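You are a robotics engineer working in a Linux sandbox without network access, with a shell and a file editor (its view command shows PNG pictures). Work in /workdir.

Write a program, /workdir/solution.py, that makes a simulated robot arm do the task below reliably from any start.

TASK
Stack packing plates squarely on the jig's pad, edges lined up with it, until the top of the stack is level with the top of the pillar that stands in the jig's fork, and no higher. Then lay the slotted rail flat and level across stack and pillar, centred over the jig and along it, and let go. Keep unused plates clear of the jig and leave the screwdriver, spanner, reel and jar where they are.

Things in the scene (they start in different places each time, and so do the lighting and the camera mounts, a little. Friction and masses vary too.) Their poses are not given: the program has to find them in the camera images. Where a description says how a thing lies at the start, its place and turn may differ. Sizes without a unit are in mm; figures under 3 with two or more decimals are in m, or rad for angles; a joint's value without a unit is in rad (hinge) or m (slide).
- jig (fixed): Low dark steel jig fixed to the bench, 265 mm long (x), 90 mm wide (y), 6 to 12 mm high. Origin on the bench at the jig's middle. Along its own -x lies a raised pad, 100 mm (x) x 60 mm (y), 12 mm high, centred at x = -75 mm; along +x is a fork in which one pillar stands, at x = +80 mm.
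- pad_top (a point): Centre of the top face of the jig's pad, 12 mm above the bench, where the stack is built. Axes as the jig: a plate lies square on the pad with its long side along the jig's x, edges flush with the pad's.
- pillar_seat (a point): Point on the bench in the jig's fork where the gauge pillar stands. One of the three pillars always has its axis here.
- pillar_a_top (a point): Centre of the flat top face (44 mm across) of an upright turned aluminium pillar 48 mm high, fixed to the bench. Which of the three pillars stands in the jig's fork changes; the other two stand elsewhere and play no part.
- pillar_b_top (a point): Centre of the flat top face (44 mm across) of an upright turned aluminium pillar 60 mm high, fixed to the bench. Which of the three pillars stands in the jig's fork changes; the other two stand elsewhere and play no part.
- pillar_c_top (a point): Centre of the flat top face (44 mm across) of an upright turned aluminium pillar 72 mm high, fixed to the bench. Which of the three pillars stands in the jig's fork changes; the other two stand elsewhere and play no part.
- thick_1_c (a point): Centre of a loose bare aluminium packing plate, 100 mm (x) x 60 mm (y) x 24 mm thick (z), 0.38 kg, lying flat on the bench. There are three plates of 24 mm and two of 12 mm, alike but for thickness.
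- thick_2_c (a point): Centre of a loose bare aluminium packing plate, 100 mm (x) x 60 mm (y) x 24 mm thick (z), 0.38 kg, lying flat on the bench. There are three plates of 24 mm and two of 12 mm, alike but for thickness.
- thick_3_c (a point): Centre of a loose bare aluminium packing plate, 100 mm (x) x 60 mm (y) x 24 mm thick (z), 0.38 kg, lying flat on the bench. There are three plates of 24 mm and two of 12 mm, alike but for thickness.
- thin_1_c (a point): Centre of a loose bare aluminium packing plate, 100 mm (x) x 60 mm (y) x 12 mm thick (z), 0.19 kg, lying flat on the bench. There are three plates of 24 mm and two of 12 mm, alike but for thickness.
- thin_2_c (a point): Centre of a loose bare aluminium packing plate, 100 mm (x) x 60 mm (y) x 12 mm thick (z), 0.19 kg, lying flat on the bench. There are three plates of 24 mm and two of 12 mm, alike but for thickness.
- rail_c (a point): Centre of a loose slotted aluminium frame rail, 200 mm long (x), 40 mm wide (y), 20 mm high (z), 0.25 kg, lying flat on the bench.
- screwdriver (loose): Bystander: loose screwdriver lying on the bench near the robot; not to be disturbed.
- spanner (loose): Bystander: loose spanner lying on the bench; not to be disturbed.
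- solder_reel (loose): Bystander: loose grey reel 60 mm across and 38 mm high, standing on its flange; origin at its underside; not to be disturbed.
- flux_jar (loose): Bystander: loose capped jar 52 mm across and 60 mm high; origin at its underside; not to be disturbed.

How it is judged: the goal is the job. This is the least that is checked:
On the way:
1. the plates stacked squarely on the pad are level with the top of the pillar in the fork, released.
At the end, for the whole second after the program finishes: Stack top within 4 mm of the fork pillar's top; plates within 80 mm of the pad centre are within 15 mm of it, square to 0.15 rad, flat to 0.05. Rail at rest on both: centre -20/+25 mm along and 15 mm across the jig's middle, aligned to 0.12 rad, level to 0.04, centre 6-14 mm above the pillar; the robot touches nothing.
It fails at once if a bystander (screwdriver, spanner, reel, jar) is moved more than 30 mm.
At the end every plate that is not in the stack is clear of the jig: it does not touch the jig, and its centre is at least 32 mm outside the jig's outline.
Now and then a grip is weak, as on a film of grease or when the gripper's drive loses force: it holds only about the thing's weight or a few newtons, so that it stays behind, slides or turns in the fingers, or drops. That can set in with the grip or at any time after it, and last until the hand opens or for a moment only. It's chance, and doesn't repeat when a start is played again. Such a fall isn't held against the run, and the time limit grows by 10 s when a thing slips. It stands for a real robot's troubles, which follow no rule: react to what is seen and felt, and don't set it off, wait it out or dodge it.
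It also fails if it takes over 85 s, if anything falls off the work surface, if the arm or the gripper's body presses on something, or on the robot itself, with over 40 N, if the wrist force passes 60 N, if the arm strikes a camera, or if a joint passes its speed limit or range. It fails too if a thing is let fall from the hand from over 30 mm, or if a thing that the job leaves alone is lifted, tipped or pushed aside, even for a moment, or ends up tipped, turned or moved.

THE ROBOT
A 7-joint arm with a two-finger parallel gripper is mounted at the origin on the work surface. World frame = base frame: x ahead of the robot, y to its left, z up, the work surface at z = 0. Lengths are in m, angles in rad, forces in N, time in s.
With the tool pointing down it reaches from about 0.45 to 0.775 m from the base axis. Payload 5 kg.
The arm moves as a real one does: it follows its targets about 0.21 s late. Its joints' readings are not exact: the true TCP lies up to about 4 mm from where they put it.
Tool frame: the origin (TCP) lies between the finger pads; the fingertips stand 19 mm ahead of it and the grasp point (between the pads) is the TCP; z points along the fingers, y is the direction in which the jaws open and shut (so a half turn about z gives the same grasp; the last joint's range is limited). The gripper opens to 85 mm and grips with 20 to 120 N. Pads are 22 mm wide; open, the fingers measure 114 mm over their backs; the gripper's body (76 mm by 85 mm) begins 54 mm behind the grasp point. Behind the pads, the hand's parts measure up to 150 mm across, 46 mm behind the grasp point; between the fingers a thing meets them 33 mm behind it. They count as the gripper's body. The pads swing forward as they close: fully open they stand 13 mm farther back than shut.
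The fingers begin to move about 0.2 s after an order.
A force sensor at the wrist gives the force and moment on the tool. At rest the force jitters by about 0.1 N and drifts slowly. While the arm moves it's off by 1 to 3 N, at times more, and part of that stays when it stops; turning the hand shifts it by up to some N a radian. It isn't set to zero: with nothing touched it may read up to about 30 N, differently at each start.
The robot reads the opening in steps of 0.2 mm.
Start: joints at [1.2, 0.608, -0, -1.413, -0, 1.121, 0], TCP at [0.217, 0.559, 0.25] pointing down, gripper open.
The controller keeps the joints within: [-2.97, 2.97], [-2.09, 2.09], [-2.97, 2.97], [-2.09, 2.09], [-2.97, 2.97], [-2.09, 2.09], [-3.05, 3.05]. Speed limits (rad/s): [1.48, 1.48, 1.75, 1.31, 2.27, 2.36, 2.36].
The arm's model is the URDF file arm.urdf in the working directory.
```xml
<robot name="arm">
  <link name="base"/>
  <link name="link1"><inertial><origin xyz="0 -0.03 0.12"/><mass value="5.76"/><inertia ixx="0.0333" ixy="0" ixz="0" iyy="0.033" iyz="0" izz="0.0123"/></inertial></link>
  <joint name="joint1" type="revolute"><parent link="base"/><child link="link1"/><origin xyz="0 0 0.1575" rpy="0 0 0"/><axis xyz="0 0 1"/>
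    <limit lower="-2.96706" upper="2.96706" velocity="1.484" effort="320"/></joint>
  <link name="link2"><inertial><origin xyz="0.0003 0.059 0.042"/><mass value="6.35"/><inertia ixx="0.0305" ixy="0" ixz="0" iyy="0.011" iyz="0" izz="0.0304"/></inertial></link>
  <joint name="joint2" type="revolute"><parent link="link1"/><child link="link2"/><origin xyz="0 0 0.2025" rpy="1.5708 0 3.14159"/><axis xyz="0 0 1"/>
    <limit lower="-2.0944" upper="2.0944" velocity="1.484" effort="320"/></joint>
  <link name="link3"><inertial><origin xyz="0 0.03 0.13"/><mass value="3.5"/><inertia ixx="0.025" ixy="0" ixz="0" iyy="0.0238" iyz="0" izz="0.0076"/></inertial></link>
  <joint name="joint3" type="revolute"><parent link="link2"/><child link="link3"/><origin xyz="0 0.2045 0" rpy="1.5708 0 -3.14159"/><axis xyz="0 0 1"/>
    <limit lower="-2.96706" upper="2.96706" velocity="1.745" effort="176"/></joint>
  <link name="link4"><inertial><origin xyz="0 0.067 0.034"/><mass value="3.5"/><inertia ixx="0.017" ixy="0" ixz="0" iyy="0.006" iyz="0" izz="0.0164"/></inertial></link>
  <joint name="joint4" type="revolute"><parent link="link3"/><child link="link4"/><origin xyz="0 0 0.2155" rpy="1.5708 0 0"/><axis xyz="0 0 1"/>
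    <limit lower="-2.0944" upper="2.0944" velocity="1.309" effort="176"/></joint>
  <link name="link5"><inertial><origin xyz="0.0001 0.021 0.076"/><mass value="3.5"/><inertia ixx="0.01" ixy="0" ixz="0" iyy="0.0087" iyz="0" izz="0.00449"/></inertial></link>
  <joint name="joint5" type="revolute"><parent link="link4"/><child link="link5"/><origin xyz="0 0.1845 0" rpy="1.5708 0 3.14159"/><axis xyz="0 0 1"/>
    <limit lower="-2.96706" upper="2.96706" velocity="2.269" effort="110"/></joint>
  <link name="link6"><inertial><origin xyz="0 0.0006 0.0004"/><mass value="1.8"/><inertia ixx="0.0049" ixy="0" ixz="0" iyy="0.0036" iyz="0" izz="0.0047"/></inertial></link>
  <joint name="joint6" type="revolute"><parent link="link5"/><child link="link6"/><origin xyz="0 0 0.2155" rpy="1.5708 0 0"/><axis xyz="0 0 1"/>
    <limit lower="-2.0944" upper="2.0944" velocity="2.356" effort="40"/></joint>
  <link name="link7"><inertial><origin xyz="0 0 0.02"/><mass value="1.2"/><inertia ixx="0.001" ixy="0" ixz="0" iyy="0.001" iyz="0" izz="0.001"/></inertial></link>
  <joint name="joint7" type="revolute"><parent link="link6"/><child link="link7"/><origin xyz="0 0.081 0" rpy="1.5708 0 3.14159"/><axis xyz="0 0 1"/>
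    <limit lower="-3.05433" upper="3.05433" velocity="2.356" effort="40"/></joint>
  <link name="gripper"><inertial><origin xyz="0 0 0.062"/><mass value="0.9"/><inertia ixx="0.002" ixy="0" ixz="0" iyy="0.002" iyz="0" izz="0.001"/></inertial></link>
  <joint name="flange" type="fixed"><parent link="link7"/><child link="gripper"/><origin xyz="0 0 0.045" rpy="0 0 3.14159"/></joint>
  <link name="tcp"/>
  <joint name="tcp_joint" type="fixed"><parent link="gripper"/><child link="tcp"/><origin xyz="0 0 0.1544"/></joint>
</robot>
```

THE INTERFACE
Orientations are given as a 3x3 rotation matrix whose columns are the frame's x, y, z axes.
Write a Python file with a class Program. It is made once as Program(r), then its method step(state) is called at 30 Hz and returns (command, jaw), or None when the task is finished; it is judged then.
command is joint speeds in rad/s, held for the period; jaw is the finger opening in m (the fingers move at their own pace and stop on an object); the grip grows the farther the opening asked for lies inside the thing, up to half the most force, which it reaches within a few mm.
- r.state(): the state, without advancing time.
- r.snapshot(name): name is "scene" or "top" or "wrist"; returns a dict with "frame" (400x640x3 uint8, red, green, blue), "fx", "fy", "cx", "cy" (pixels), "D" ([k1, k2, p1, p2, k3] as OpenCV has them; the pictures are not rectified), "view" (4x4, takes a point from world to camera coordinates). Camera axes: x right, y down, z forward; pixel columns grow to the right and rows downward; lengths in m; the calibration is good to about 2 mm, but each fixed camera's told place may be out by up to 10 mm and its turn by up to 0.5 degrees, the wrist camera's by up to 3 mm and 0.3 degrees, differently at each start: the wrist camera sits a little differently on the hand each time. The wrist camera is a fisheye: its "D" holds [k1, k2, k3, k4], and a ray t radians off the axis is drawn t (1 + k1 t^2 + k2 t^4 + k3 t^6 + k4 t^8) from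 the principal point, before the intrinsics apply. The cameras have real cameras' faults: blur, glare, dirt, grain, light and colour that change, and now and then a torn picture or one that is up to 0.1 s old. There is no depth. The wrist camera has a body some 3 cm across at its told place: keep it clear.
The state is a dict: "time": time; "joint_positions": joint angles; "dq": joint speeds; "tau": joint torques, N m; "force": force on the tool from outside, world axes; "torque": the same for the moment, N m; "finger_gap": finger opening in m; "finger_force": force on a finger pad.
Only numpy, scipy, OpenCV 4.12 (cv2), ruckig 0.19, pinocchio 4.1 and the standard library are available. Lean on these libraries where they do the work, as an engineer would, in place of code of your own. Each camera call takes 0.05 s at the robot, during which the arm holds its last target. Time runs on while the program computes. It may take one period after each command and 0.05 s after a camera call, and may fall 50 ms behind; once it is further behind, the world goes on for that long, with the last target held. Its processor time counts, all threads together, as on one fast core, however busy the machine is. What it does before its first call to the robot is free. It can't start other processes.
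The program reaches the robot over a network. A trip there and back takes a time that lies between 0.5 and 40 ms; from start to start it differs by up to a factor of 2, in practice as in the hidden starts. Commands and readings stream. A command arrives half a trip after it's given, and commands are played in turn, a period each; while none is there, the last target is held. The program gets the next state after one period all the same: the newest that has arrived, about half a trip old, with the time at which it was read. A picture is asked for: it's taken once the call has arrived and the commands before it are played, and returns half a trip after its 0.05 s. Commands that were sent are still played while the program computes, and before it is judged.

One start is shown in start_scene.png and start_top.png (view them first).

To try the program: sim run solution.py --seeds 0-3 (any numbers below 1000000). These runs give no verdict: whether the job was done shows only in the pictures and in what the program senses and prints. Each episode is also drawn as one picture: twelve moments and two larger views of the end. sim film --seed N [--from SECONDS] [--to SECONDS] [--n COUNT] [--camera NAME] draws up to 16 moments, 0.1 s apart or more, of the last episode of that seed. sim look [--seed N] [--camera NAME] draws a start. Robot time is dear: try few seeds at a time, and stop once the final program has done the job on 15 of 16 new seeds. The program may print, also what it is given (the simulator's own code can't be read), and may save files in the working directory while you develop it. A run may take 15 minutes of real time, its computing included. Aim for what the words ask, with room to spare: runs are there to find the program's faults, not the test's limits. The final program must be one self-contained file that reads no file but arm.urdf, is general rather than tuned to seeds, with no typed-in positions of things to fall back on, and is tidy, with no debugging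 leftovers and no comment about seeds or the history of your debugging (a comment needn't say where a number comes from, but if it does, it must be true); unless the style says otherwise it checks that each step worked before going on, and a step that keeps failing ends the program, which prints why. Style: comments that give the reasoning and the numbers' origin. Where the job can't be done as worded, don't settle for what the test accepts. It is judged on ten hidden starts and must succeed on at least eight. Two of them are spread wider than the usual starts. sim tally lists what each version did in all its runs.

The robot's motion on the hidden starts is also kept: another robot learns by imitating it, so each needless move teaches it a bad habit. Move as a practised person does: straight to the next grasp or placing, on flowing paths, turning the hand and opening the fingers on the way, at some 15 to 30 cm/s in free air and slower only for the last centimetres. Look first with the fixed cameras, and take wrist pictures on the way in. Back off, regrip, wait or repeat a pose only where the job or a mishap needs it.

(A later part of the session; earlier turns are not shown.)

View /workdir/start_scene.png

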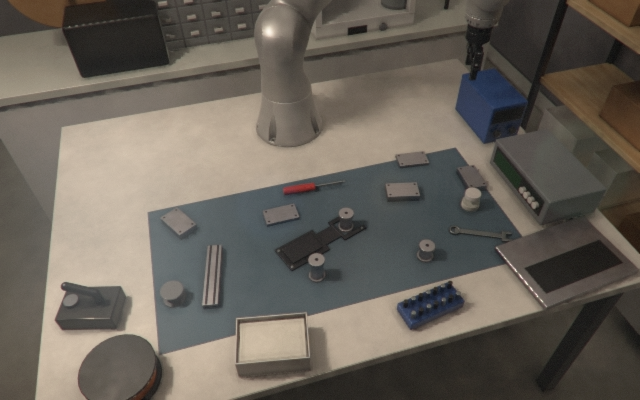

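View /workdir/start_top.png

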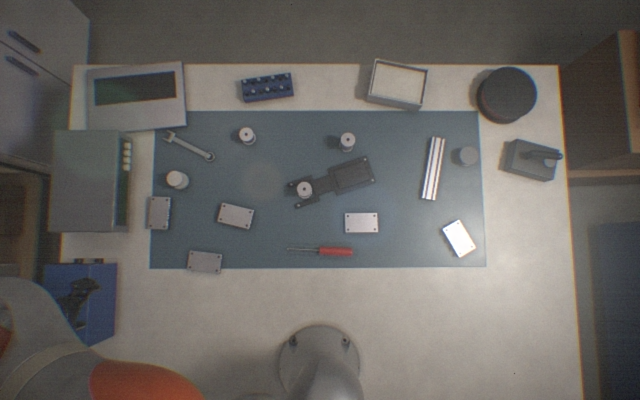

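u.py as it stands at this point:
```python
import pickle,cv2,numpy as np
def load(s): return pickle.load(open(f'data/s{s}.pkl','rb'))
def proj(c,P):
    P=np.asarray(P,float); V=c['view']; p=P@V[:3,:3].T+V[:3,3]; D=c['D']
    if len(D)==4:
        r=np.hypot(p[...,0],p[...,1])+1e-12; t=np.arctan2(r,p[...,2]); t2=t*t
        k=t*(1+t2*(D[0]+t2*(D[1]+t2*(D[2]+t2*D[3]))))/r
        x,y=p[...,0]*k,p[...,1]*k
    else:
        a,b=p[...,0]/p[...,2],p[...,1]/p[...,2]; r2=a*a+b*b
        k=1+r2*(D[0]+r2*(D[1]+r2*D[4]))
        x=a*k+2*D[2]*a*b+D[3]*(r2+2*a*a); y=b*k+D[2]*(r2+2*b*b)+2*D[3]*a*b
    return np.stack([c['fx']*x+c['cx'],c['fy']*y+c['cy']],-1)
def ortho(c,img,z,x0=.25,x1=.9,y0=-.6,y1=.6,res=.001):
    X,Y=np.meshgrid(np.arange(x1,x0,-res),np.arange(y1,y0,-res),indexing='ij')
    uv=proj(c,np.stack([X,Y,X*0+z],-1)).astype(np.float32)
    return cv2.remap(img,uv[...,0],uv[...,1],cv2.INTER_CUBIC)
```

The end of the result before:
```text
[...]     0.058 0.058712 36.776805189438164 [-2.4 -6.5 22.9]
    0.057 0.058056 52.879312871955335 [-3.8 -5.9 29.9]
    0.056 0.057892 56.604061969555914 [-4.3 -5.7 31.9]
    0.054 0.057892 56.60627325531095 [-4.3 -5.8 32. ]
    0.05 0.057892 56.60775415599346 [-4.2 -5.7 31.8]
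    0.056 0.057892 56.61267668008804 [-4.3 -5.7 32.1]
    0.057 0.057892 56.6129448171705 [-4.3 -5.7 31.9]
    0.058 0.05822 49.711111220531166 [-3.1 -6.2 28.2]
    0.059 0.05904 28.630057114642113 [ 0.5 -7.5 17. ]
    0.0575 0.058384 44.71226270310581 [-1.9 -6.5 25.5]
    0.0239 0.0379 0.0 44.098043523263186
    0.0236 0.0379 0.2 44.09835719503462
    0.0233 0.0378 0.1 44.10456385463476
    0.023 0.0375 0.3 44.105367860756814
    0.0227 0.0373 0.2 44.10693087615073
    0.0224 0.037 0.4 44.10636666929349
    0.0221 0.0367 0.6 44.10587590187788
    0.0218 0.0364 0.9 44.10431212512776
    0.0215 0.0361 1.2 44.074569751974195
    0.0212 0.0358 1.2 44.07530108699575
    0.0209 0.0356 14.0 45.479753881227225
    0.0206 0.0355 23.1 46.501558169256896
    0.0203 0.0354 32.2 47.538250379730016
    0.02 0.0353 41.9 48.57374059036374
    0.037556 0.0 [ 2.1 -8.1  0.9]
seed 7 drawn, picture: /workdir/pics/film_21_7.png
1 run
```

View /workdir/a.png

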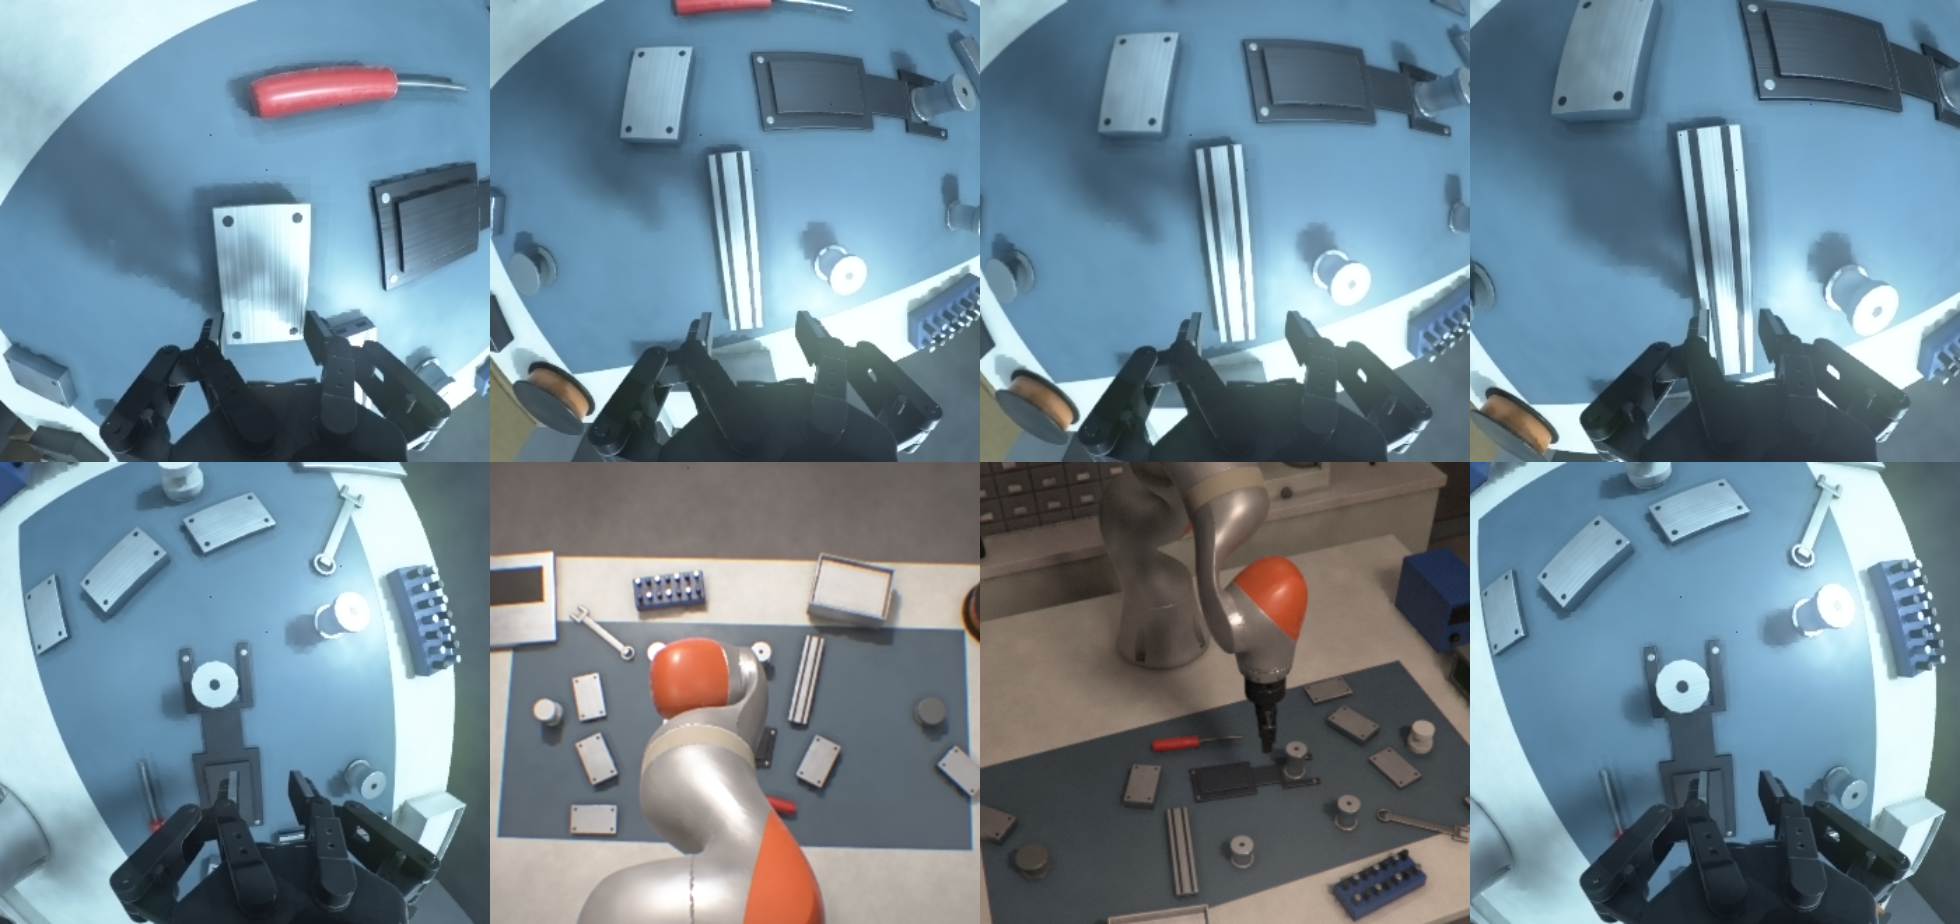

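```bash
cd /workdir; cat > part1.py <<'E'
"""Stack packing plates level with the gauge pillar, then lay the rail across both.

The two fixed cameras find everything once, and their parallax tells thick plates from thin
and which pillar stands in the fork. The wrist camera corrects each reach on the way in, sees
how the part sits in the fingers and checks each placing on the way out. Parts are set down
by feel. A part that slips is looked for and picked up again.

A pose is (x, y, z, yaw, pitch, roll) in m and rad. A loose part's pose is that of the middle
of its top face. The hand's pose is that of the TCP, turned over so that its z points up.
"""
import itertools
from collections import deque

import cv2
import numpy as np
import pinocchio as pin
from ruckig import InputParameter, OutputParameter, Result, Ruckig
from scipy.interpolate import BPoly, PchipInterpolator

cv2.setNumThreads(1)  # all threads' time is charged, so more of them gain nothing

DT = 1 / 30
UP = np.array([0, 0, 1., 0, 0, 0])

# Sizes from the task description.
THICK, THIN = .024, .012
PLATE_SIZE, RAIL_SIZE, RAIL_HEIGHT = (.100, .060), (.200, .040), .020
PILLAR_HEIGHTS = (.048, .060, .072)
PAD_X, PAD_TOP, SEAT_X = -.075, .012, .080
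TALLEST_BYSTANDER = .060


class Failure(Exception):
    """The job cannot go on."""


class Mishap(Exception):
    """A step went wrong in a way that a fresh look and another try may put right."""


# ---------------------------------------------------------------------------- geometry

def pose(x=0., y=0., z=0., yaw=0., pitch=0., roll=0.):
    return np.array([x, y, z, yaw, pitch, roll], float)


def matrix(p):
    T = np.eye(4)
    T[:3, :3] = pin.rpy.rpyToMatrix(p[5], p[4], p[3])
    T[:3, 3] = p[:3]
    return T


def wrap(angle, period=2 * np.pi):
    return (angle + period / 2) % period - period / 2


def pose_of(T, near_yaw=0.):
    roll, pitch, yaw = pin.rpy.matrixToRpy(T[:3, :3])
    return pose(*T[:3, 3], near_yaw + wrap(yaw - near_yaw), pitch, roll)


def compose(a, b):
    """The pose b, given in the frame a, in a's parent frame."""
    return pose_of(matrix(a) @ matrix(b), a[3] + b[3])


def inverse(p):
    return pose_of(np.linalg.inv(matrix(p)), -p[3])


def apply(T, points):
    return points @ T[:3, :3].T + T[:3, 3]


def facing(p, yaw):
    """Plates and rail look the same after a half turn: the one of the two poses nearest yaw."""
    half_turns = round((yaw - p[3]) / np.pi)
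    return compose(p, pose(yaw=half_turns * np.pi))


def distance(a, b):
    return np.hypot(*(a[:2] - b[:2]))


# ---------------------------------------------------------------------------- edge models
# A model has one row per edge point: place (3), normal (3), and whether the picture gets
# brighter along the normal (1) or may go either way (0; glare can turn most contrasts over).
# They are written in mm. Details that the description omits were measured in wrist pictures.

def polyline(corners, z=0, step=4):
    rows = []
    for a, b in itertools.pairwise(np.array(corners, float)):
        length = np.linalg.norm(b - a)
        n = max(1, round(length / step))
        normal = (b[1] - a[1]) / length, (a[0] - b[0]) / length, 0
        rows += [(*(a + (b - a) * (i + .5) / n) / 1000, z / 1000, *normal, 0) for i in range(n)]
    return np.array(rows)


def rectangle(x0, x1, y, z=0, step=4):
    return polyline([(x0, -y), (x1, -y), (x1, y), (x0, y), (x0, -y)], z, step)


def circle(x, y, z, radius, n, brighter=0):
    t = np.arange(n) * 2 * np.pi / n
    return np.array([((x + radius * c) / 1000, (y + radius * s) / 1000, z / 1000, c, s, 0, brighter)
                     for c, s in zip(np.cos(t), np.sin(t))])


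def shifted(model, x=0., z=0.):
    return model + [x, 0, z, 0, 0, 0, 0]


PLATE = np.vstack([rectangle(-50, 50, 30)]
                  + [circle(x, y, 0, 3.5, 8, 1) for x in (-41, 41) for y in (-21, 21)])
RAIL = np.vstack([polyline([(x, -20), (x, 20)], step=2.5) for x in (-100, 100)]
                 + [polyline([(-100, y), (100, y)], step=10) for y in (-20, -13, -7, 7, 13, 20)])
PILLAR = np.vstack([circle(0, 0, 0, 22, 32), circle(0, 0, 0, 5, 12, 1)])
JIG = np.vstack(
    [rectangle(-125, -25, 30, 12, 8)]
    + [part for s in (-1, 1) for part in (
        polyline([(-140, 0), (-140, 45 * s), (-10, 45 * s), (-10, 25 * s), (46, 25 * s)], 6, 5),
        polyline([(46, 25 * s), (46, 41.5 * s), (125, 41.5 * s), (125, 28 * s), (54, 28 * s)], 8, 5),
        circle(-133, 35 * s, 7, 4, 8), circle(114, 35 * s, 9, 4, 8))])


def jig_with_pillar(height):
    return np.vstack([JIG, shifted(PILLAR, SEAT_X, height)])


# How far a fit may stray from its starting pose (standard deviations).
AT_KNOWN_HEIGHT = pose(.02, .02, 1e-5, .1, 1e-5, 1e-5)
LYING_FLAT = pose(.02, .02, .02, .1, 1e-5, 1e-5)
ANY_WAY = pose(.02, .02, .02, .1, .2, .2)
BETWEEN_JAWS = pose(.01, .003, .01, .02, .2, 1e-5)


# ---------------------------------------------------------------------------- pictures

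class Picture:
    """One calibrated picture, in which edge models are searched for and fitted."""

    def __init__(self, shot, view=None, blocks=()):
        """blocks are the boxes (frame, half sizes) that may hide edges from the camera."""
        self.shot, self.blocks = shot, list(blocks)
        self.view = shot["view"] if view is None else view
        self.eye = np.linalg.inv(self.view)[:3, 3]
        # The square root evens out grain and contrast between dark and bright parts.
        self.image = cv2.GaussianBlur(cv2.sqrt(shot["frame"].astype(np.float32) + 4), (3, 3), .6)

    def project(self, points):
        s, k = self.shot, self.shot["D"]
        x, y, z = np.moveaxis(apply(self.view, points), -1, 0)
        if len(k) == 4:
            r = np.hypot(x, y) + 1e-12
            t = np.arctan2(r, z)
            scale = t * np.polyval([*k[::-1], 1], t * t) / r
            x, y = x * scale, y * scale
        else:
            x, y = x / z, y / z
            r2 = x * x + y * y
            scale = np.polyval([k[4], k[1], k[0], 1], r2)
            x, y = (x * scale + 2 * k[2] * x * y + k[3] * (r2 + 2 * x * x),
                    y * scale + 2 * k[3] * x * y + k[2] * (r2 + 2 * y * y))
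        return np.stack([s["fx"] * x + s["cx"], s["fy"] * y + s["cy"]], -1)

    def sample(self, pixels):
        return cv2.remap(self.image, pixels.astype(np.float32), None, cv2.INTER_LINEAR,
                         borderMode=cv2.BORDER_REPLICATE)

    def visible(self, model, p):
        """The rows of the model that lie in the picture and behind no block."""
        points = apply(matrix(p), model[:, :3])
        pixels = self.project(points)
        keep = ((pixels > 4) & (pixels < np.array(self.image.shape[1::-1]) - 5)).all(1)
        for T, half in self.blocks:
            to_box = np.linalg.inv(T)
            eye = apply(to_box, self.eye)
            ray = apply(to_box, points) - eye + 1e-12
            a, b = (-half - eye) / ray, (half - eye) / ray
            enter, leave = np.minimum(a, b).max(1), np.maximum(a, b).min(1)
            keep &= ~((enter < leave) & (enter < 1) & (leave > 0))
        return model[keep]

    def onto_plane(self, points, z):
        """Where the rays through these points meet the level plane at height z."""
        ray = points - self.eye
        return self.eye[:2] + ray[..., :2] * (z - self.eye[2]) / ray[..., 2:]

    def plan_view(self, corner, size, z, cell):
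        """The level plane at height z seen from straight above: columns along x, rows along y."""
        x, y = np.meshgrid(*(corner[i] + cell * np.arange(size[i]) for i in (0, 1)))
        return self.sample(self.project(np.dstack([x, y, np.full_like(x, z)])))

    def search(self, model, guess, reach, turns=(0.,), count=1, cell=.002):
        """The best matches (score, pose) within reach of the guess, at each of the turns.

        A match is scored by how well the picture's edges run along the model's, whatever their
        strength or sign, which makes it indifferent to the lighting.
        """
        model = self.visible(model, guess)
        if len(model) < 15:
            return []
        frames = [matrix(guess + pose(yaw=t)) for t in turns]
        places = np.array([self.onto_plane(apply(T, model[:, :3]), guess[2]) for T in frames])
        normals = np.array([model[:, 3:6] @ T[:3, :3].T for T in frames])
        bins = 12
        directions = np.round(np.arctan2(normals[..., 1], normals[..., 0]) * bins / np.pi) % bins
        margin = np.ceil(np.broadcast_to(reach, 2) / cell).astype(int)
        low = places.min((0, 1))
        cells = np.round((places - low) / cell).astype(int)
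        w, h = 2 * margin + 1
        plan = self.plan_view(low - margin * cell, cells.max((0, 1)) + (w, h), guess[2], cell)

        gx, gy = cv2.Sobel(plan, -1, 1, 0), cv2.Sobel(plan, -1, 0, 1)
        xx, yy, xy = (cv2.transform(g, np.ones((1, 3))) for g in (gx * gx, gy * gy, gx * gy))
        # Edges count fully only where they stand out from the grain and from their surroundings.
        scale = xx + yy + 4 * np.median((xx + yy)[::3, ::3]) + .5 * cv2.blur(xx + yy, (7, 7)) + 1e-3
        cos2, sin2 = (xx - yy) / scale, 2 * xy / scale
        agreement = [cv2.addWeighted(cos2, 100 * np.cos(a), sin2, 100 * np.sin(a), 0, dtype=cv2.CV_16S)
                     for a in 2 * np.pi * np.arange(bins) / bins]
        totals = np.zeros((len(frames), h, w), np.int16)
        for total, places_k, directions_k in zip(totals, cells.tolist(), directions.astype(int).tolist()):
            for (col, row), d in zip(places_k, directions_k):
                total += agreement[d][row:row + h, col:col + w]

        best, found = totals.max(0), []
        for _ in range(count):
            _, score, _, (col, row) = cv2.minMaxLoc(best)
            dx, dy = (np.array([col, row]) - margin) * cell
            turn = turns[totals[:, row, col].argmax()]
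            found.append((score / 100 / len(model), guess + pose(dx, dy, yaw=turn)))
            cv2.circle(best, (col, row), round(.04 / cell), 0, -1)  # next, some other thing
        return found

    def profiles(self, model, p, offsets):
        """The model's pixels, their normals, and the picture's slopes across and along the edges."""
        T = matrix(p)
        pixels = self.project(apply(T, model[:, :3]))
        tangents = self.project(apply(T, model[:, :3] + 1e-4 * model[:, [4, 3, 5]] * [-1, 1, 0])) - pixels
        tangents /= np.linalg.norm(tangents, axis=1, keepdims=True)
        normals = tangents[:, ::-1] * [-1, 1]
        line = pixels[:, None] + offsets[:, None] * normals[:, None]
        t, n = .8 * tangents[:, None], .8 * normals[:, None]
        a, b, c, d = (self.sample(line + shift) for shift in (n + t, n - t, t - n, -t - n))
        return pixels, normals, a + b - c - d, a - b + c - d

    def agreement(self, model, p):
        """How well the model's edges are borne out at this pose: 0 by chance, 1 at best."""
        _, _, across, along = self.profiles(model, p, np.arange(-4., 5))
        across, along = (across ** 2).sum(2), (along ** 2).sum(2)
        beside = .3 * (across + along).mean(1) + 3 * np.median(along) + 1e-3
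        return np.mean((across - along)[:, 4] / ((across + along)[:, 4] + beside))

    def fit(self, model, start, freedom, spans=(3, 2, 1.5, 1.5)):
        """Pull the model onto the nearest edges. Returns agreement, pose and covariance.

        Each round looks for edges up to its span, in pixels, either side of the model.
        """
        model = self.visible(model, start)
        if len(model) < 15:
            return 0., start, np.diag(freedom ** 2)
        p, rows, prior = start.copy(), np.arange(len(model)), np.diag(freedom ** -2.)
        for span in spans:
            offsets = np.arange(-span - .5, span + .6, .5)
            pixels, normals, slope, _ = self.profiles(model, p, offsets)
            strength = np.linalg.norm(slope, axis=2) * (model[:, 6:] * slope.sum(2) >= 0)
            left, mid, right = strength[:, :-2], strength[:, 1:-1], strength[:, 2:]
            merit = mid / (mid + .5 * np.median(mid.max(1)) + 1e-6) * ((mid > left) & (mid >= right))
            k = (merit * np.exp(-.5 * (offsets[1:-1] / span) ** 2)).argmax(1)
            left, mid, right, merit = (a[rows, k] for a in (left, mid, right, merit))
            miss = offsets[k + 1] + .25 * (right - left) / np.maximum(2 * mid - left - right, 1e-6)
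            miss[merit == 0] = 0
            nudged = np.array([apply(matrix(p + 1e-5 * e), model[:, :3]) for e in np.eye(6)])
            J = ((self.project(nudged) - pixels) * normals).sum(2).T / 1e-5
            step = np.zeros(6)
            for tolerance in (span, span / 2, span / 4):
                weight = merit / (1 + ((miss - J @ step) / tolerance) ** 2) / .5 ** 2
                information = J.T * weight @ J + prior
                step = np.linalg.solve(information, J.T @ (weight * miss) + prior @ (start - p))
            p += step
        return self.agreement(model, p), p, np.linalg.inv(information)

    def locate(self, model, guess, reach, freedom, turns=(0.,)):
        """Search, then fit."""
        matches = self.search(model, guess, reach, turns)
        if not matches:
            return 0., guess, np.diag(freedom ** 2)
        return self.fit(model, matches[0][1], freedom)


# ---------------------------------------------------------------------------- first look

class Sighting:
    """One thing as each fixed camera places it, on the assumption that it has a middling height."""

    def __init__(self, model, top, scene, guess, offset, reach):
        self.in_top, self.pose, _ = top.fit(model, guess, AT_KNOWN_HEIGHT)
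        self.in_scene, self.scene_pose, _ = scene.locate(model, self.pose + offset, reach, AT_KNOWN_HEIGHT)
        self.score = self.in_top + self.in_scene
        self.height = guess[2]


def best_first(sightings):
    return sorted(sightings, key=lambda s: -s.score)


def displacement(picture, p):
    """How a thing's apparent (x, y) must be corrected per unit of its own height (2), and per
    unit of error in the camera's place and turn (2 x 6)."""
    ray = p[:3] - picture.eye
    slide = np.c_[np.eye(2), -ray[:2] / ray[2]]
    return ray[:2] / ray[2], slide @ np.c_[np.eye(3), -pin.skew(ray)]


def resolve_heights(top, scene, plates, pillars, known):
    """Try every way of dealing out the heights, and keep the one on which the cameras agree best.

    12 mm of height parts the two views by about 13 mm. The cameras' mounting errors part them
    as much, but smoothly over the bench, so they are solved for along with each trial.
    """
    sightings = plates + pillars + known
    rise_top, by_top = map(np.array, zip(*(displacement(top, s.pose) for s in sightings)))
    rise_scene, by_scene = map(np.array, zip(*(displacement(scene, s.scene_pose) for s in sightings)))
    A = np.concatenate([by_top, -by_scene], 2).reshape(-1, 12)
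    apart = np.array([(s.scene_pose - s.pose)[:2] for s in sightings])
    assumed = np.array([s.height for s in sightings])
    noise = np.array([.001 if min(s.in_top, s.in_scene) > .25 else .006 for s in sightings])
    prior = np.tile([.005] * 3 + [.0045] * 3, 2) ** -2.  # half of the 10 mm and 0.5 degrees stated
    trials = []
    for thickness in set(itertools.permutations([THICK] * 3 + [THIN] * 2, len(plates))):
        for heights in itertools.permutations(PILLAR_HEIGHTS, len(pillars)):
            rise = np.r_[thickness, heights, assumed[-len(known):]] - assumed
            gap = (apart + rise[:, None] * (rise_scene - rise_top)).ravel()
            misfit = np.zeros(len(sightings))
            for _ in range(4):  # reweighted, so that one bad sighting cannot outvote the rest
                weight = np.repeat(noise ** -2 / (1 + misfit / 4), 2)
                errors = np.linalg.solve(A.T * weight @ A + np.diag(prior), A.T @ (weight * gap))
                misfit = ((gap - A @ errors).reshape(-1, 2) ** 2).sum(1) / noise ** 2
            trials.append((4 * np.log1p(misfit / 4).sum() + prior @ errors ** 2, rise, errors))
    trials.sort(key=lambda t: t[0])
    _, rise, errors = trials[0]
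    for s, dz, slope, by in zip(sightings, rise, rise_top, by_top):
        s.pose = s.pose + pose(*(dz * slope + by @ errors[:6]), dz)
        s.height = round(s.height + dz, 3)
    return trials, misfit


def survey(top, scene):
    """Find the plates, the rail, the jig and the pillars, the one in the fork first."""
    def anywhere(model, z, turns, count):
        # A rectangle round all that the arm can reach in front of it.
        matches = top.search(model, pose(.52, 0, z), (.34, .64), turns, count, cell=.003)
        return [p for _, p in matches if .35 < np.hypot(*p[:2]) < .95]

    plates = anywhere(PLATE, (THICK + THIN) / 2, np.arange(0, np.pi, np.pi / 30), 8)
    rails = anywhere(RAIL, RAIL_HEIGHT, np.arange(0, np.pi, np.pi / 48), 2)
    discs = anywhere(PILLAR, PILLAR_HEIGHTS[1], [0.], 5)
    if not (plates and rails and discs):
        raise Failure("the top camera shows no plates, rail or pillars")
    # Each camera may be out by 20 mm at the bench; the clearest things show by how much they differ.
    clearest = [(PLATE, p) for p in plates[:4]] + [(RAIL, rails[0])] + [(PILLAR, p) for p in discs[:2]]
    offset = np.median([scene.search(m, p, .045, cell=.003)[0][1] - p for m, p in clearest], axis=0)

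    rail = best_first(Sighting(RAIL, top, scene, p, offset, .014) for p in rails)[0]
    pillars = best_first(Sighting(PILLAR, top, scene, p, offset, .025) for p in discs)[:3]
    jigs = []
    for pillar in pillars:  # the jig lies some way round one of them
        for _, seat in top.search(shifted(JIG, -SEAT_X), pose(*pillar.pose[:2]), .009,
                                  np.arange(-np.pi, np.pi, np.pi / 60), cell=.003):
            jigs.append((Sighting(JIG, top, scene, compose(seat, pose(-SEAT_X)), offset, .014), pillar))
    jig, in_fork = max(jigs, key=lambda pair: pair[0].score)
    pillars.sort(key=lambda s: s is not in_fork)
    others = [rail.pose, compose(jig.pose, pose(PAD_X))]  # the pad has the outline of a plate
    plates = best_first(Sighting(PLATE, top, scene, p, offset, .018) for p in plates
                        if min(distance(p, o) for o in others) > .05)
    plates = [s for s in plates[:5] if s.score > .6]
    if jig.score < .3 or rail.score < .5:
        raise Failure("the jig or the rail cannot be made out")
    dbg = resolve_heights(top, scene, plates, pillars, [rail, jig])
    return plates, rail, jig, pillars, dbg
E
cat > a2.py <<'E'
import sys,time,pickle
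from part1 import *
np.set_printoptions(precision=3,suppress=True,linewidth=200)
def pics(s):
    d=pickle.load(open(f'data/s{s}.pkl','rb'))
    return [Picture({**d[c][0],'frame':np.median([k['frame'] for k in d[c]],0)}) for c in('top','scene')]
if __name__=='__main__':
 for s in range(int(sys.argv[1]),int(sys.argv[2])):
    top,scene=pics(s);t=time.process_time()
    pl,ra,jg,pi,(tr,mis)=survey(top,scene)
    f=lambda L:' '.join('%d:%.2f/%.2f'%(x.height*1000,x.in_top,x.in_scene) for x in L)
    print(s,f(pl),'|',f([ra,jg]),'|',f(pi),jg.pose[[0,1,3]],'seat %.1f'%(1000*distance(compose(jg.pose,pose(SEAT_X)),pi[0].pose)),'cost %.0f %.0f'%(tr[0][0],tr[1][0]),'max %.1f'%mis.max()**.5,'%.2fs'%(time.process_time()-t))
E
OMP_NUM_THREADS=1 python3 a2.py 0 16
```

```text
0 24:0.79/0.74 12:0.78/0.72 12:0.80/0.65 24:0.74/0.62 24:0.71/0.39 | 20:0.80/0.74 0:0.45/0.43 | 60:0.90/0.88 72:0.89/0.91 48:0.86/0.71 [0.503 0.077 1.246] seat 1.7 cost 13 40 max 12.9 0.40s
1 24:0.73/0.75 12:0.78/0.66 24:0.79/0.64 12:0.75/0.62 24:0.71/0.65 | 20:0.78/0.80 0:0.60/0.41 | 60:0.82/0.85 48:0.88/0.88 72:0.72/0.91 [ 0.459 -0.006  1.558] seat 1.4 cost 13 41 max 23.4 0.37s
2 24:0.77/0.73 24:0.74/0.66 24:0.77/0.63 12:0.78/0.50 12:0.61/0.49 | 20:0.76/0.71 0:0.62/0.58 | 72:0.87/0.66 48:0.87/0.83 60:0.77/0.88 [ 0.442 -0.028  1.305] seat 0.7 cost 12 39 max 18.5 0.37s
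3 24:0.78/0.71 24:0.72/0.69 12:0.77/0.64 24:0.73/0.51 12:0.78/0.47 | 20:0.74/0.78 0:0.64/0.46 | 48:0.89/0.72 60:0.88/0.89 72:0.82/0.85 [0.503 0.001 1.648] seat 0.2 cost 6 33 max 24.6 0.36s
4 24:0.81/0.65 24:0.77/0.66 12:0.75/0.61 12:0.71/0.61 24:0.79/0.45 | 20:0.81/0.73 0:0.56/0.39 | 48:0.85/0.88 72:0.89/0.89 60:0.76/0.91 [ 0.582 -0.039  1.297] seat 0.8 cost 14 37 max 24.8 0.35s
5 24:0.80/0.72 12:0.80/0.67 24:0.82/0.65 24:0.75/0.65 12:0.73/0.59 | 20:0.77/0.72 0:0.61/0.43 | 48:0.85/0.84 72:0.63/0.91 60:0.87/0.64 [ 0.58  -0.012  1.369] seat 0.3 cost 12 39 max 24.1 0.36s
6 24:0.82/0.70 12:0.81/0.67 24:0.79/0.66 12:0.78/0.65 24:0.69/0.62 | 20:0.79/0.79 0:0.56/0.38 | 72:0.87/0.88 60:0.90/0.90 48:0.77/0.90 [ 0.566 -0.097  1.487] seat 2.7 cost 10 37 max 11.8 0.36s
7 24:0.82/0.74 12:0.74/0.74 24:0.79/0.64 12:0.80/0.60 24:0.64/0.65 | 20:0.79/0.76 0:0.48/0.45 | 72:0.89/0.85 48:0.88/0.89 60:0.84/0.89 [0.523 0.053 1.413] seat 2.7 cost 8 34 max 14.0 0.36s
8 12:0.81/0.65 24:0.77/0.67 24:0.81/0.63 12:0.79/0.54 24:0.77/0.50 | 20:0.78/0.82 0:0.60/0.49 | 72:0.83/0.75 60:0.90/0.89 48:0.87/0.86 [ 0.558 -0.008  1.761] seat 0.7 cost 14 40 max 12.4 0.36s
9 24:0.77/0.68 24:0.78/0.66 12:0.76/0.66 12:0.69/0.71 24:0.58/0.64 | 20:0.77/0.70 0:0.63/0.49 | 48:0.90/0.85 60:0.89/0.90 72:0.88/0.90 [ 0.414 -0.089  1.328] seat 0.1 cost 15 42 max 26.9 0.37s
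10 24:0.76/0.70 24:0.81/0.62 12:0.77/0.64 24:0.70/0.69 12:0.72/0.65 | 20:0.78/0.81 0:0.56/0.52 | 72:0.83/0.89 60:0.88/0.91 48:0.85/0.88 [ 0.525 -0.033  1.328] seat 1.8 cost 8 36 max 13.3 0.36s
11 24:0.75/0.68 24:0.77/0.63 12:0.71/0.66 24:0.64/0.62 12:0.64/0.60 | 20:0.77/0.76 0:0.58/0.51 | 60:0.79/0.82 72:0.88/0.85 48:0.82/0.89 [ 0.494 -0.006  1.268] seat 1.6 cost 6 33 max 12.1 0.36s
12 24:0.77/0.72 24:0.75/0.58 12:0.62/0.70 24:0.72/0.56 12:0.72/0.57 | 20:0.79/0.76 0:0.61/0.47 | 72:0.84/0.87 60:0.90/0.90 48:0.89/0.85 [0.518 0.088 1.735] seat 1.0 cost 11 37 max 11.8 0.36s
13 24:0.77/0.64 12:0.77/0.58 24:0.65/0.67 24:0.62/0.63 12:0.57/0.48 | 20:0.80/0.74 0:0.52/0.41 | 48:0.87/0.81 72:0.87/0.89 60:0.88/0.84 [0.503 0.101 1.423] seat 0.7 cost 14 40 max 24.1 0.36s
14 24:0.79/0.64 12:0.68/0.62 12:0.79/0.50 24:0.74/0.51 24:0.77/0.46 | 20:0.78/0.69 0:0.51/0.52 | 72:0.88/0.52 60:0.83/0.80 48:0.89/0.60 [0.55  0.049 1.295] seat 2.1 cost 10 37 max 13.9 0.36s
15 12:0.77/0.70 24:0.78/0.64 12:0.72/0.68 24:0.78/0.47 24:0.68/0.37 | 20:0.47/0.71 0:0.55/0.52 | 60:0.89/0.82 72:0.90/0.87 48:0.88/0.79 [0.567 0.015 1.282] seat 2.2 cost 16 38 max 12.8 0.36s
```

```bash
cd /workdir; cat > a3.py <<'E'
from part1 import *
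import pickle,time
np.set_printoptions(precision=4,suppress=True,linewidth=200)
W=lambda n:[p[2] for p in pickle.load(open(f'data/{n}.pkl','rb'))[1] if p[1]=='wrist']
W1,W2=W('t1'),W('t2')
def view(sh,m,p,hx,hy,res=.0002):
    P=Picture(sh);X,Y=np.meshgrid(np.arange(-hx,hx,res),np.arange(-hy,hy,res))
    uv=P.project(apply(matrix(p),np.dstack([X,Y,X*0]))).astype(np.float32)
    o=cv2.remap(sh['frame'][...,::-1],uv,None,cv2.INTER_CUBIC)
    for r in m: cv2.circle(o,(int((r[0]+hx)/res),int((r[1]+hy)/res)),2,(0,0,255),-1)
    return o
ims=[]
for i in (2,3,4,5,6,7,14,15,18):
    t=time.process_time();q,p,c=Picture(W1[i]).locate(jig_with_pillar(.072),pose(.523,.053,0,1.413),.025,LYING_FLAT)
    print('jig',i,round(q,2),p,np.sqrt(np.diag(c))[:4],'%.3f'%(time.process_time()-t))
for i in (8,9,10,11,12):
    t=time.process_time();q,p,c=Picture(W1[i]).locate(PLATE,pose(.47,-.185,.024,2.62),.025,LYING_FLAT)
    print('pl',i,round(q,2),p,np.sqrt(np.diag(c))[:4],'%.3f'%(time.process_time()-t))
    if i in(8,10): ims.append(view(W1[i],PLATE,p,.06,.04))
o=[np.hstack(ims)]
for i in (1,2,3):
    q,p,c=Picture(W2[i]).locate(RAIL,pose(.657,-.151,.02,2.93),.025,LYING_FLAT)
    print('ra',i,round(q,2),p,np.sqrt(np.diag(c))[:4])
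    if i!=2:o.append(view(W2[i],RAIL,p,.12,.03)[:,:o[0].shape[1]])
cv2.imwrite('a.png',np.vstack(o))
E
OMP_NUM_THREADS=1 python3 a3.py
```

View /workdir/a.png

```text
jig 2 0.26 [ 0.5297  0.047  -0.0014  1.4483  0.      0.    ] [0.0007 0.001  0.0012 0.0031] 0.014
jig 3 0.4 [ 0.523  0.049 -0.001  1.37  -0.     0.   ] [0.0004 0.0005 0.0008 0.0023] 0.007
jig 4 0.6 [0.5237 0.0503 0.0011 1.398  0.     0.    ] [0.0002 0.0002 0.0004 0.0016] 0.007
jig 5 0.57 [0.5236 0.0504 0.0012 1.4013 0.     0.    ] [0.0002 0.0002 0.0004 0.0017] 0.007
jig 6 0.43 [ 0.5226  0.0505  0.0009  1.408   0.     -0.    ] [0.0001 0.0001 0.0002 0.0012] 0.007
jig 7 0.5 [ 0.5231  0.0516  0.0016  1.4086 -0.     -0.    ] [0.0001 0.0002 0.0004 0.0014] 0.006
jig 14 0.4 [ 0.5266  0.0506 -0.0007  1.4056  0.      0.    ] [0.0001 0.0002 0.0004 0.0014] 0.007
jig 15 0.32 [ 0.529   0.0513 -0.0015  1.4246  0.      0.    ] [0.0001 0.0002 0.0002 0.0013] 0.007
jig 18 0.46 [0.5241 0.0501 0.0017 1.3965 0.     0.    ] [0.0001 0.0002 0.0004 0.0014] 0.007
pl 8 0.89 [ 0.4729 -0.1869  0.0232  2.6108 -0.      0.    ] [0.0003 0.0002 0.0006 0.0039] 0.005
pl 9 0.89 [ 0.473  -0.1869  0.0234  2.6103 -0.      0.    ] [0.0003 0.0002 0.0006 0.0039] 0.005
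pl 10 0.9 [ 0.4731 -0.1872  0.0237  2.6101  0.      0.    ] [0.0002 0.0001 0.0004 0.003 ] 0.004
pl 11 0.67 [ 0.4733 -0.1873  0.0237  2.6083  0.     -0.    ] [0.0002 0.0001 0.0004 0.0031] 0.005
pl 12 0.57 [ 0.4744 -0.1858  0.0234  2.6122  0.     -0.    ] [0.0002 0.0001 0.0004 0.0037] 0.004
ra 1 0.82 [ 0.6579 -0.1566  0.0207  2.9349  0.      0.    ] [0.0002 0.0001 0.0005 0.0017]
ra 2 0.81 [ 0.6582 -0.1567  0.0211  2.9349  0.      0.    ] [0.0002 0.0001 0.0004 0.0015]
ra 3 0.77 [ 0.6581 -0.1567  0.021   2.934   0.      0.    ] [0.0001 0.0001 0.0003 0.0013]
```

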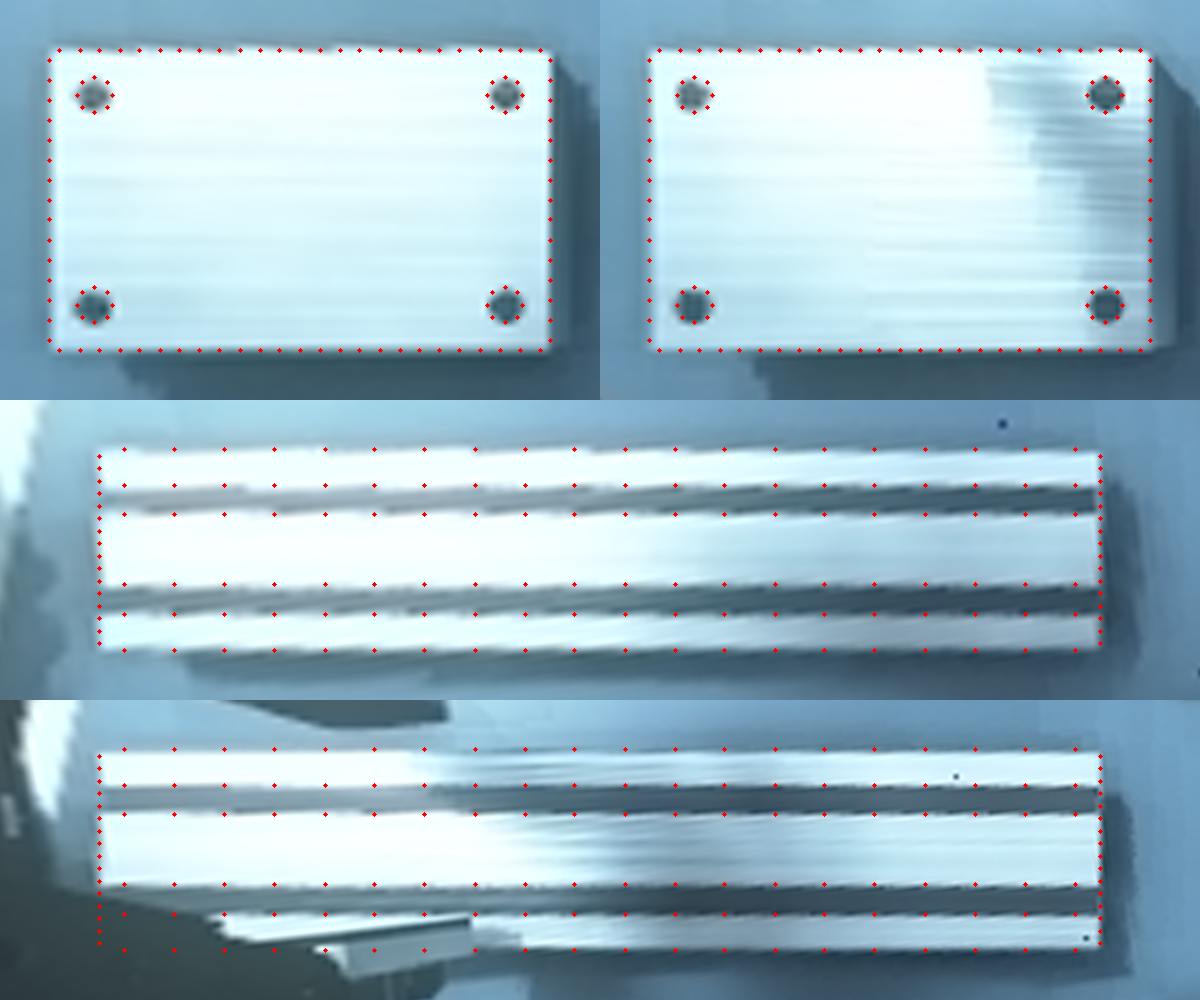

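```bash
cd /workdir; cat > a4.py <<'E'
from part1 import *
import pickle,time
np.set_printoptions(precision=4,suppress=True,linewidth=200)
W=lambda n:[p[2] for p in pickle.load(open(f'data/{n}.pkl','rb'))[1] if p[1]=='wrist']
W1,W2=W('t1'),W('t2')
ims=[]
for sh in (W1[4],W1[6],W1[15],W2[5]):
    P=Picture(sh);m=jig_with_pillar(.072)
    q,p,c=P.fit(m,pose(.5237,.0503,0.001,1.399),LYING_FLAT);print(q,p)
    o=cv2.resize(sh['frame'][0:280,290:390,::-1],None,fx=5,fy=5,interpolation=cv2.INTER_CUBIC)
    o=cv2.convertScaleAbs(o,alpha=1.5)
    for u in P.project(apply(matrix(p),P.visible(m,p)[:,:3])): cv2.circle(o,(int((u[0]-290+.5)*5),int((u[1]+.5)*5)),2,(0,0,255),-1)
    ims.append(o)
cv2.imwrite('a.png',np.hstack(ims))
E
OMP_NUM_THREADS=1 python3 a4.py
```

View /workdir/a.png

```text
0.60420924 [ 0.525   0.0502 -0.      1.3907  0.      0.    ]
0.63326156 [ 0.5254  0.0503  0.0004  1.3901  0.     -0.    ]
0.43329817 [0.5251 0.0506 0.     1.386  0.     0.    ]
0.56013554 [ 0.5246  0.0503 -0.0005  1.3893  0.      0.    ]
```

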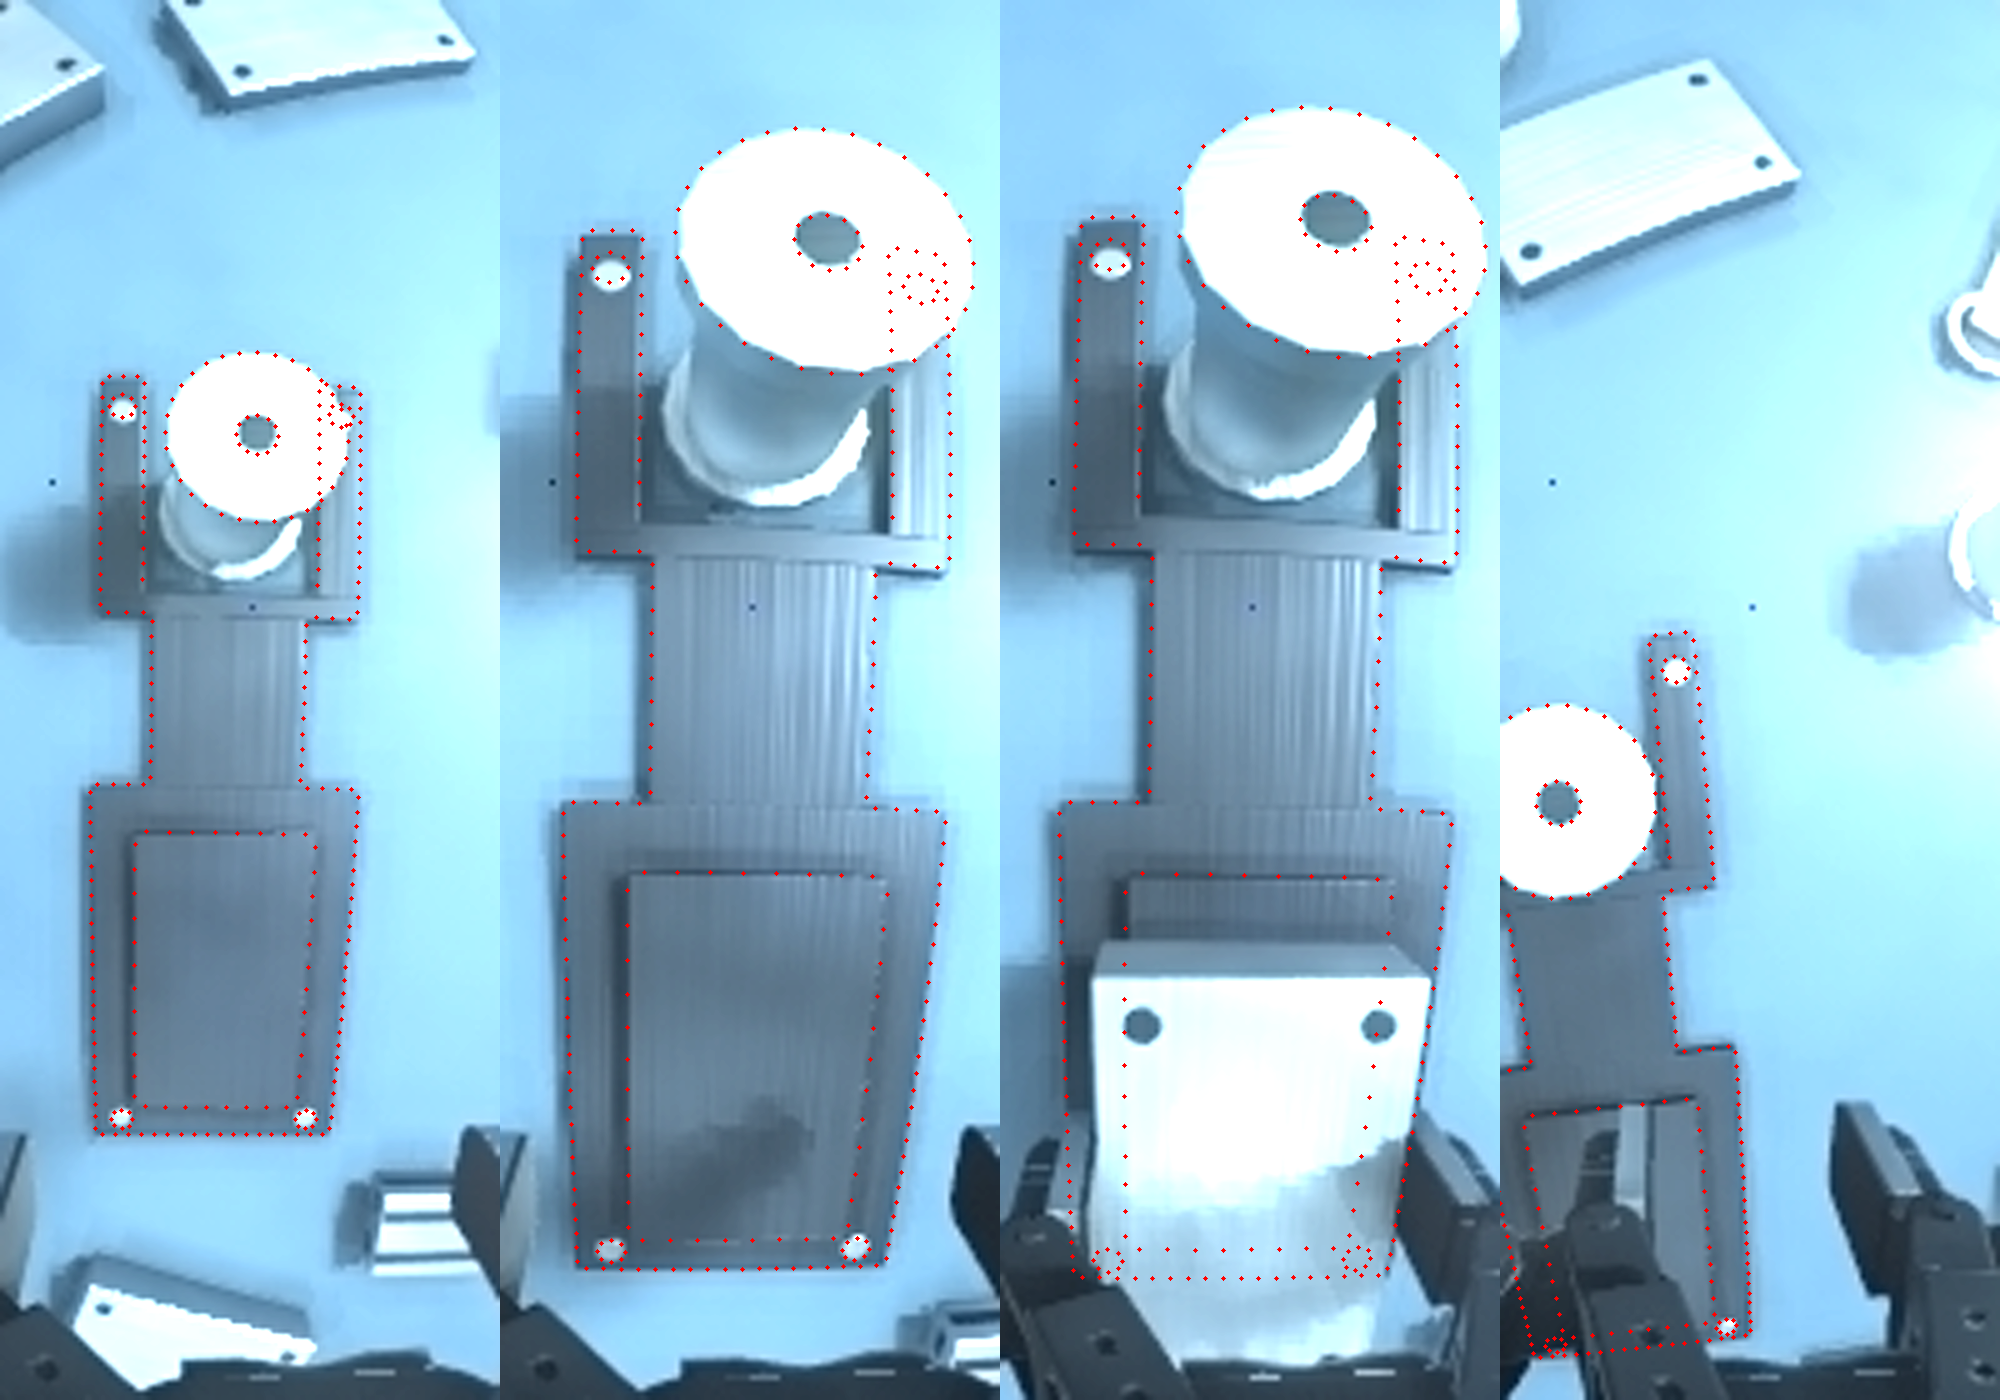

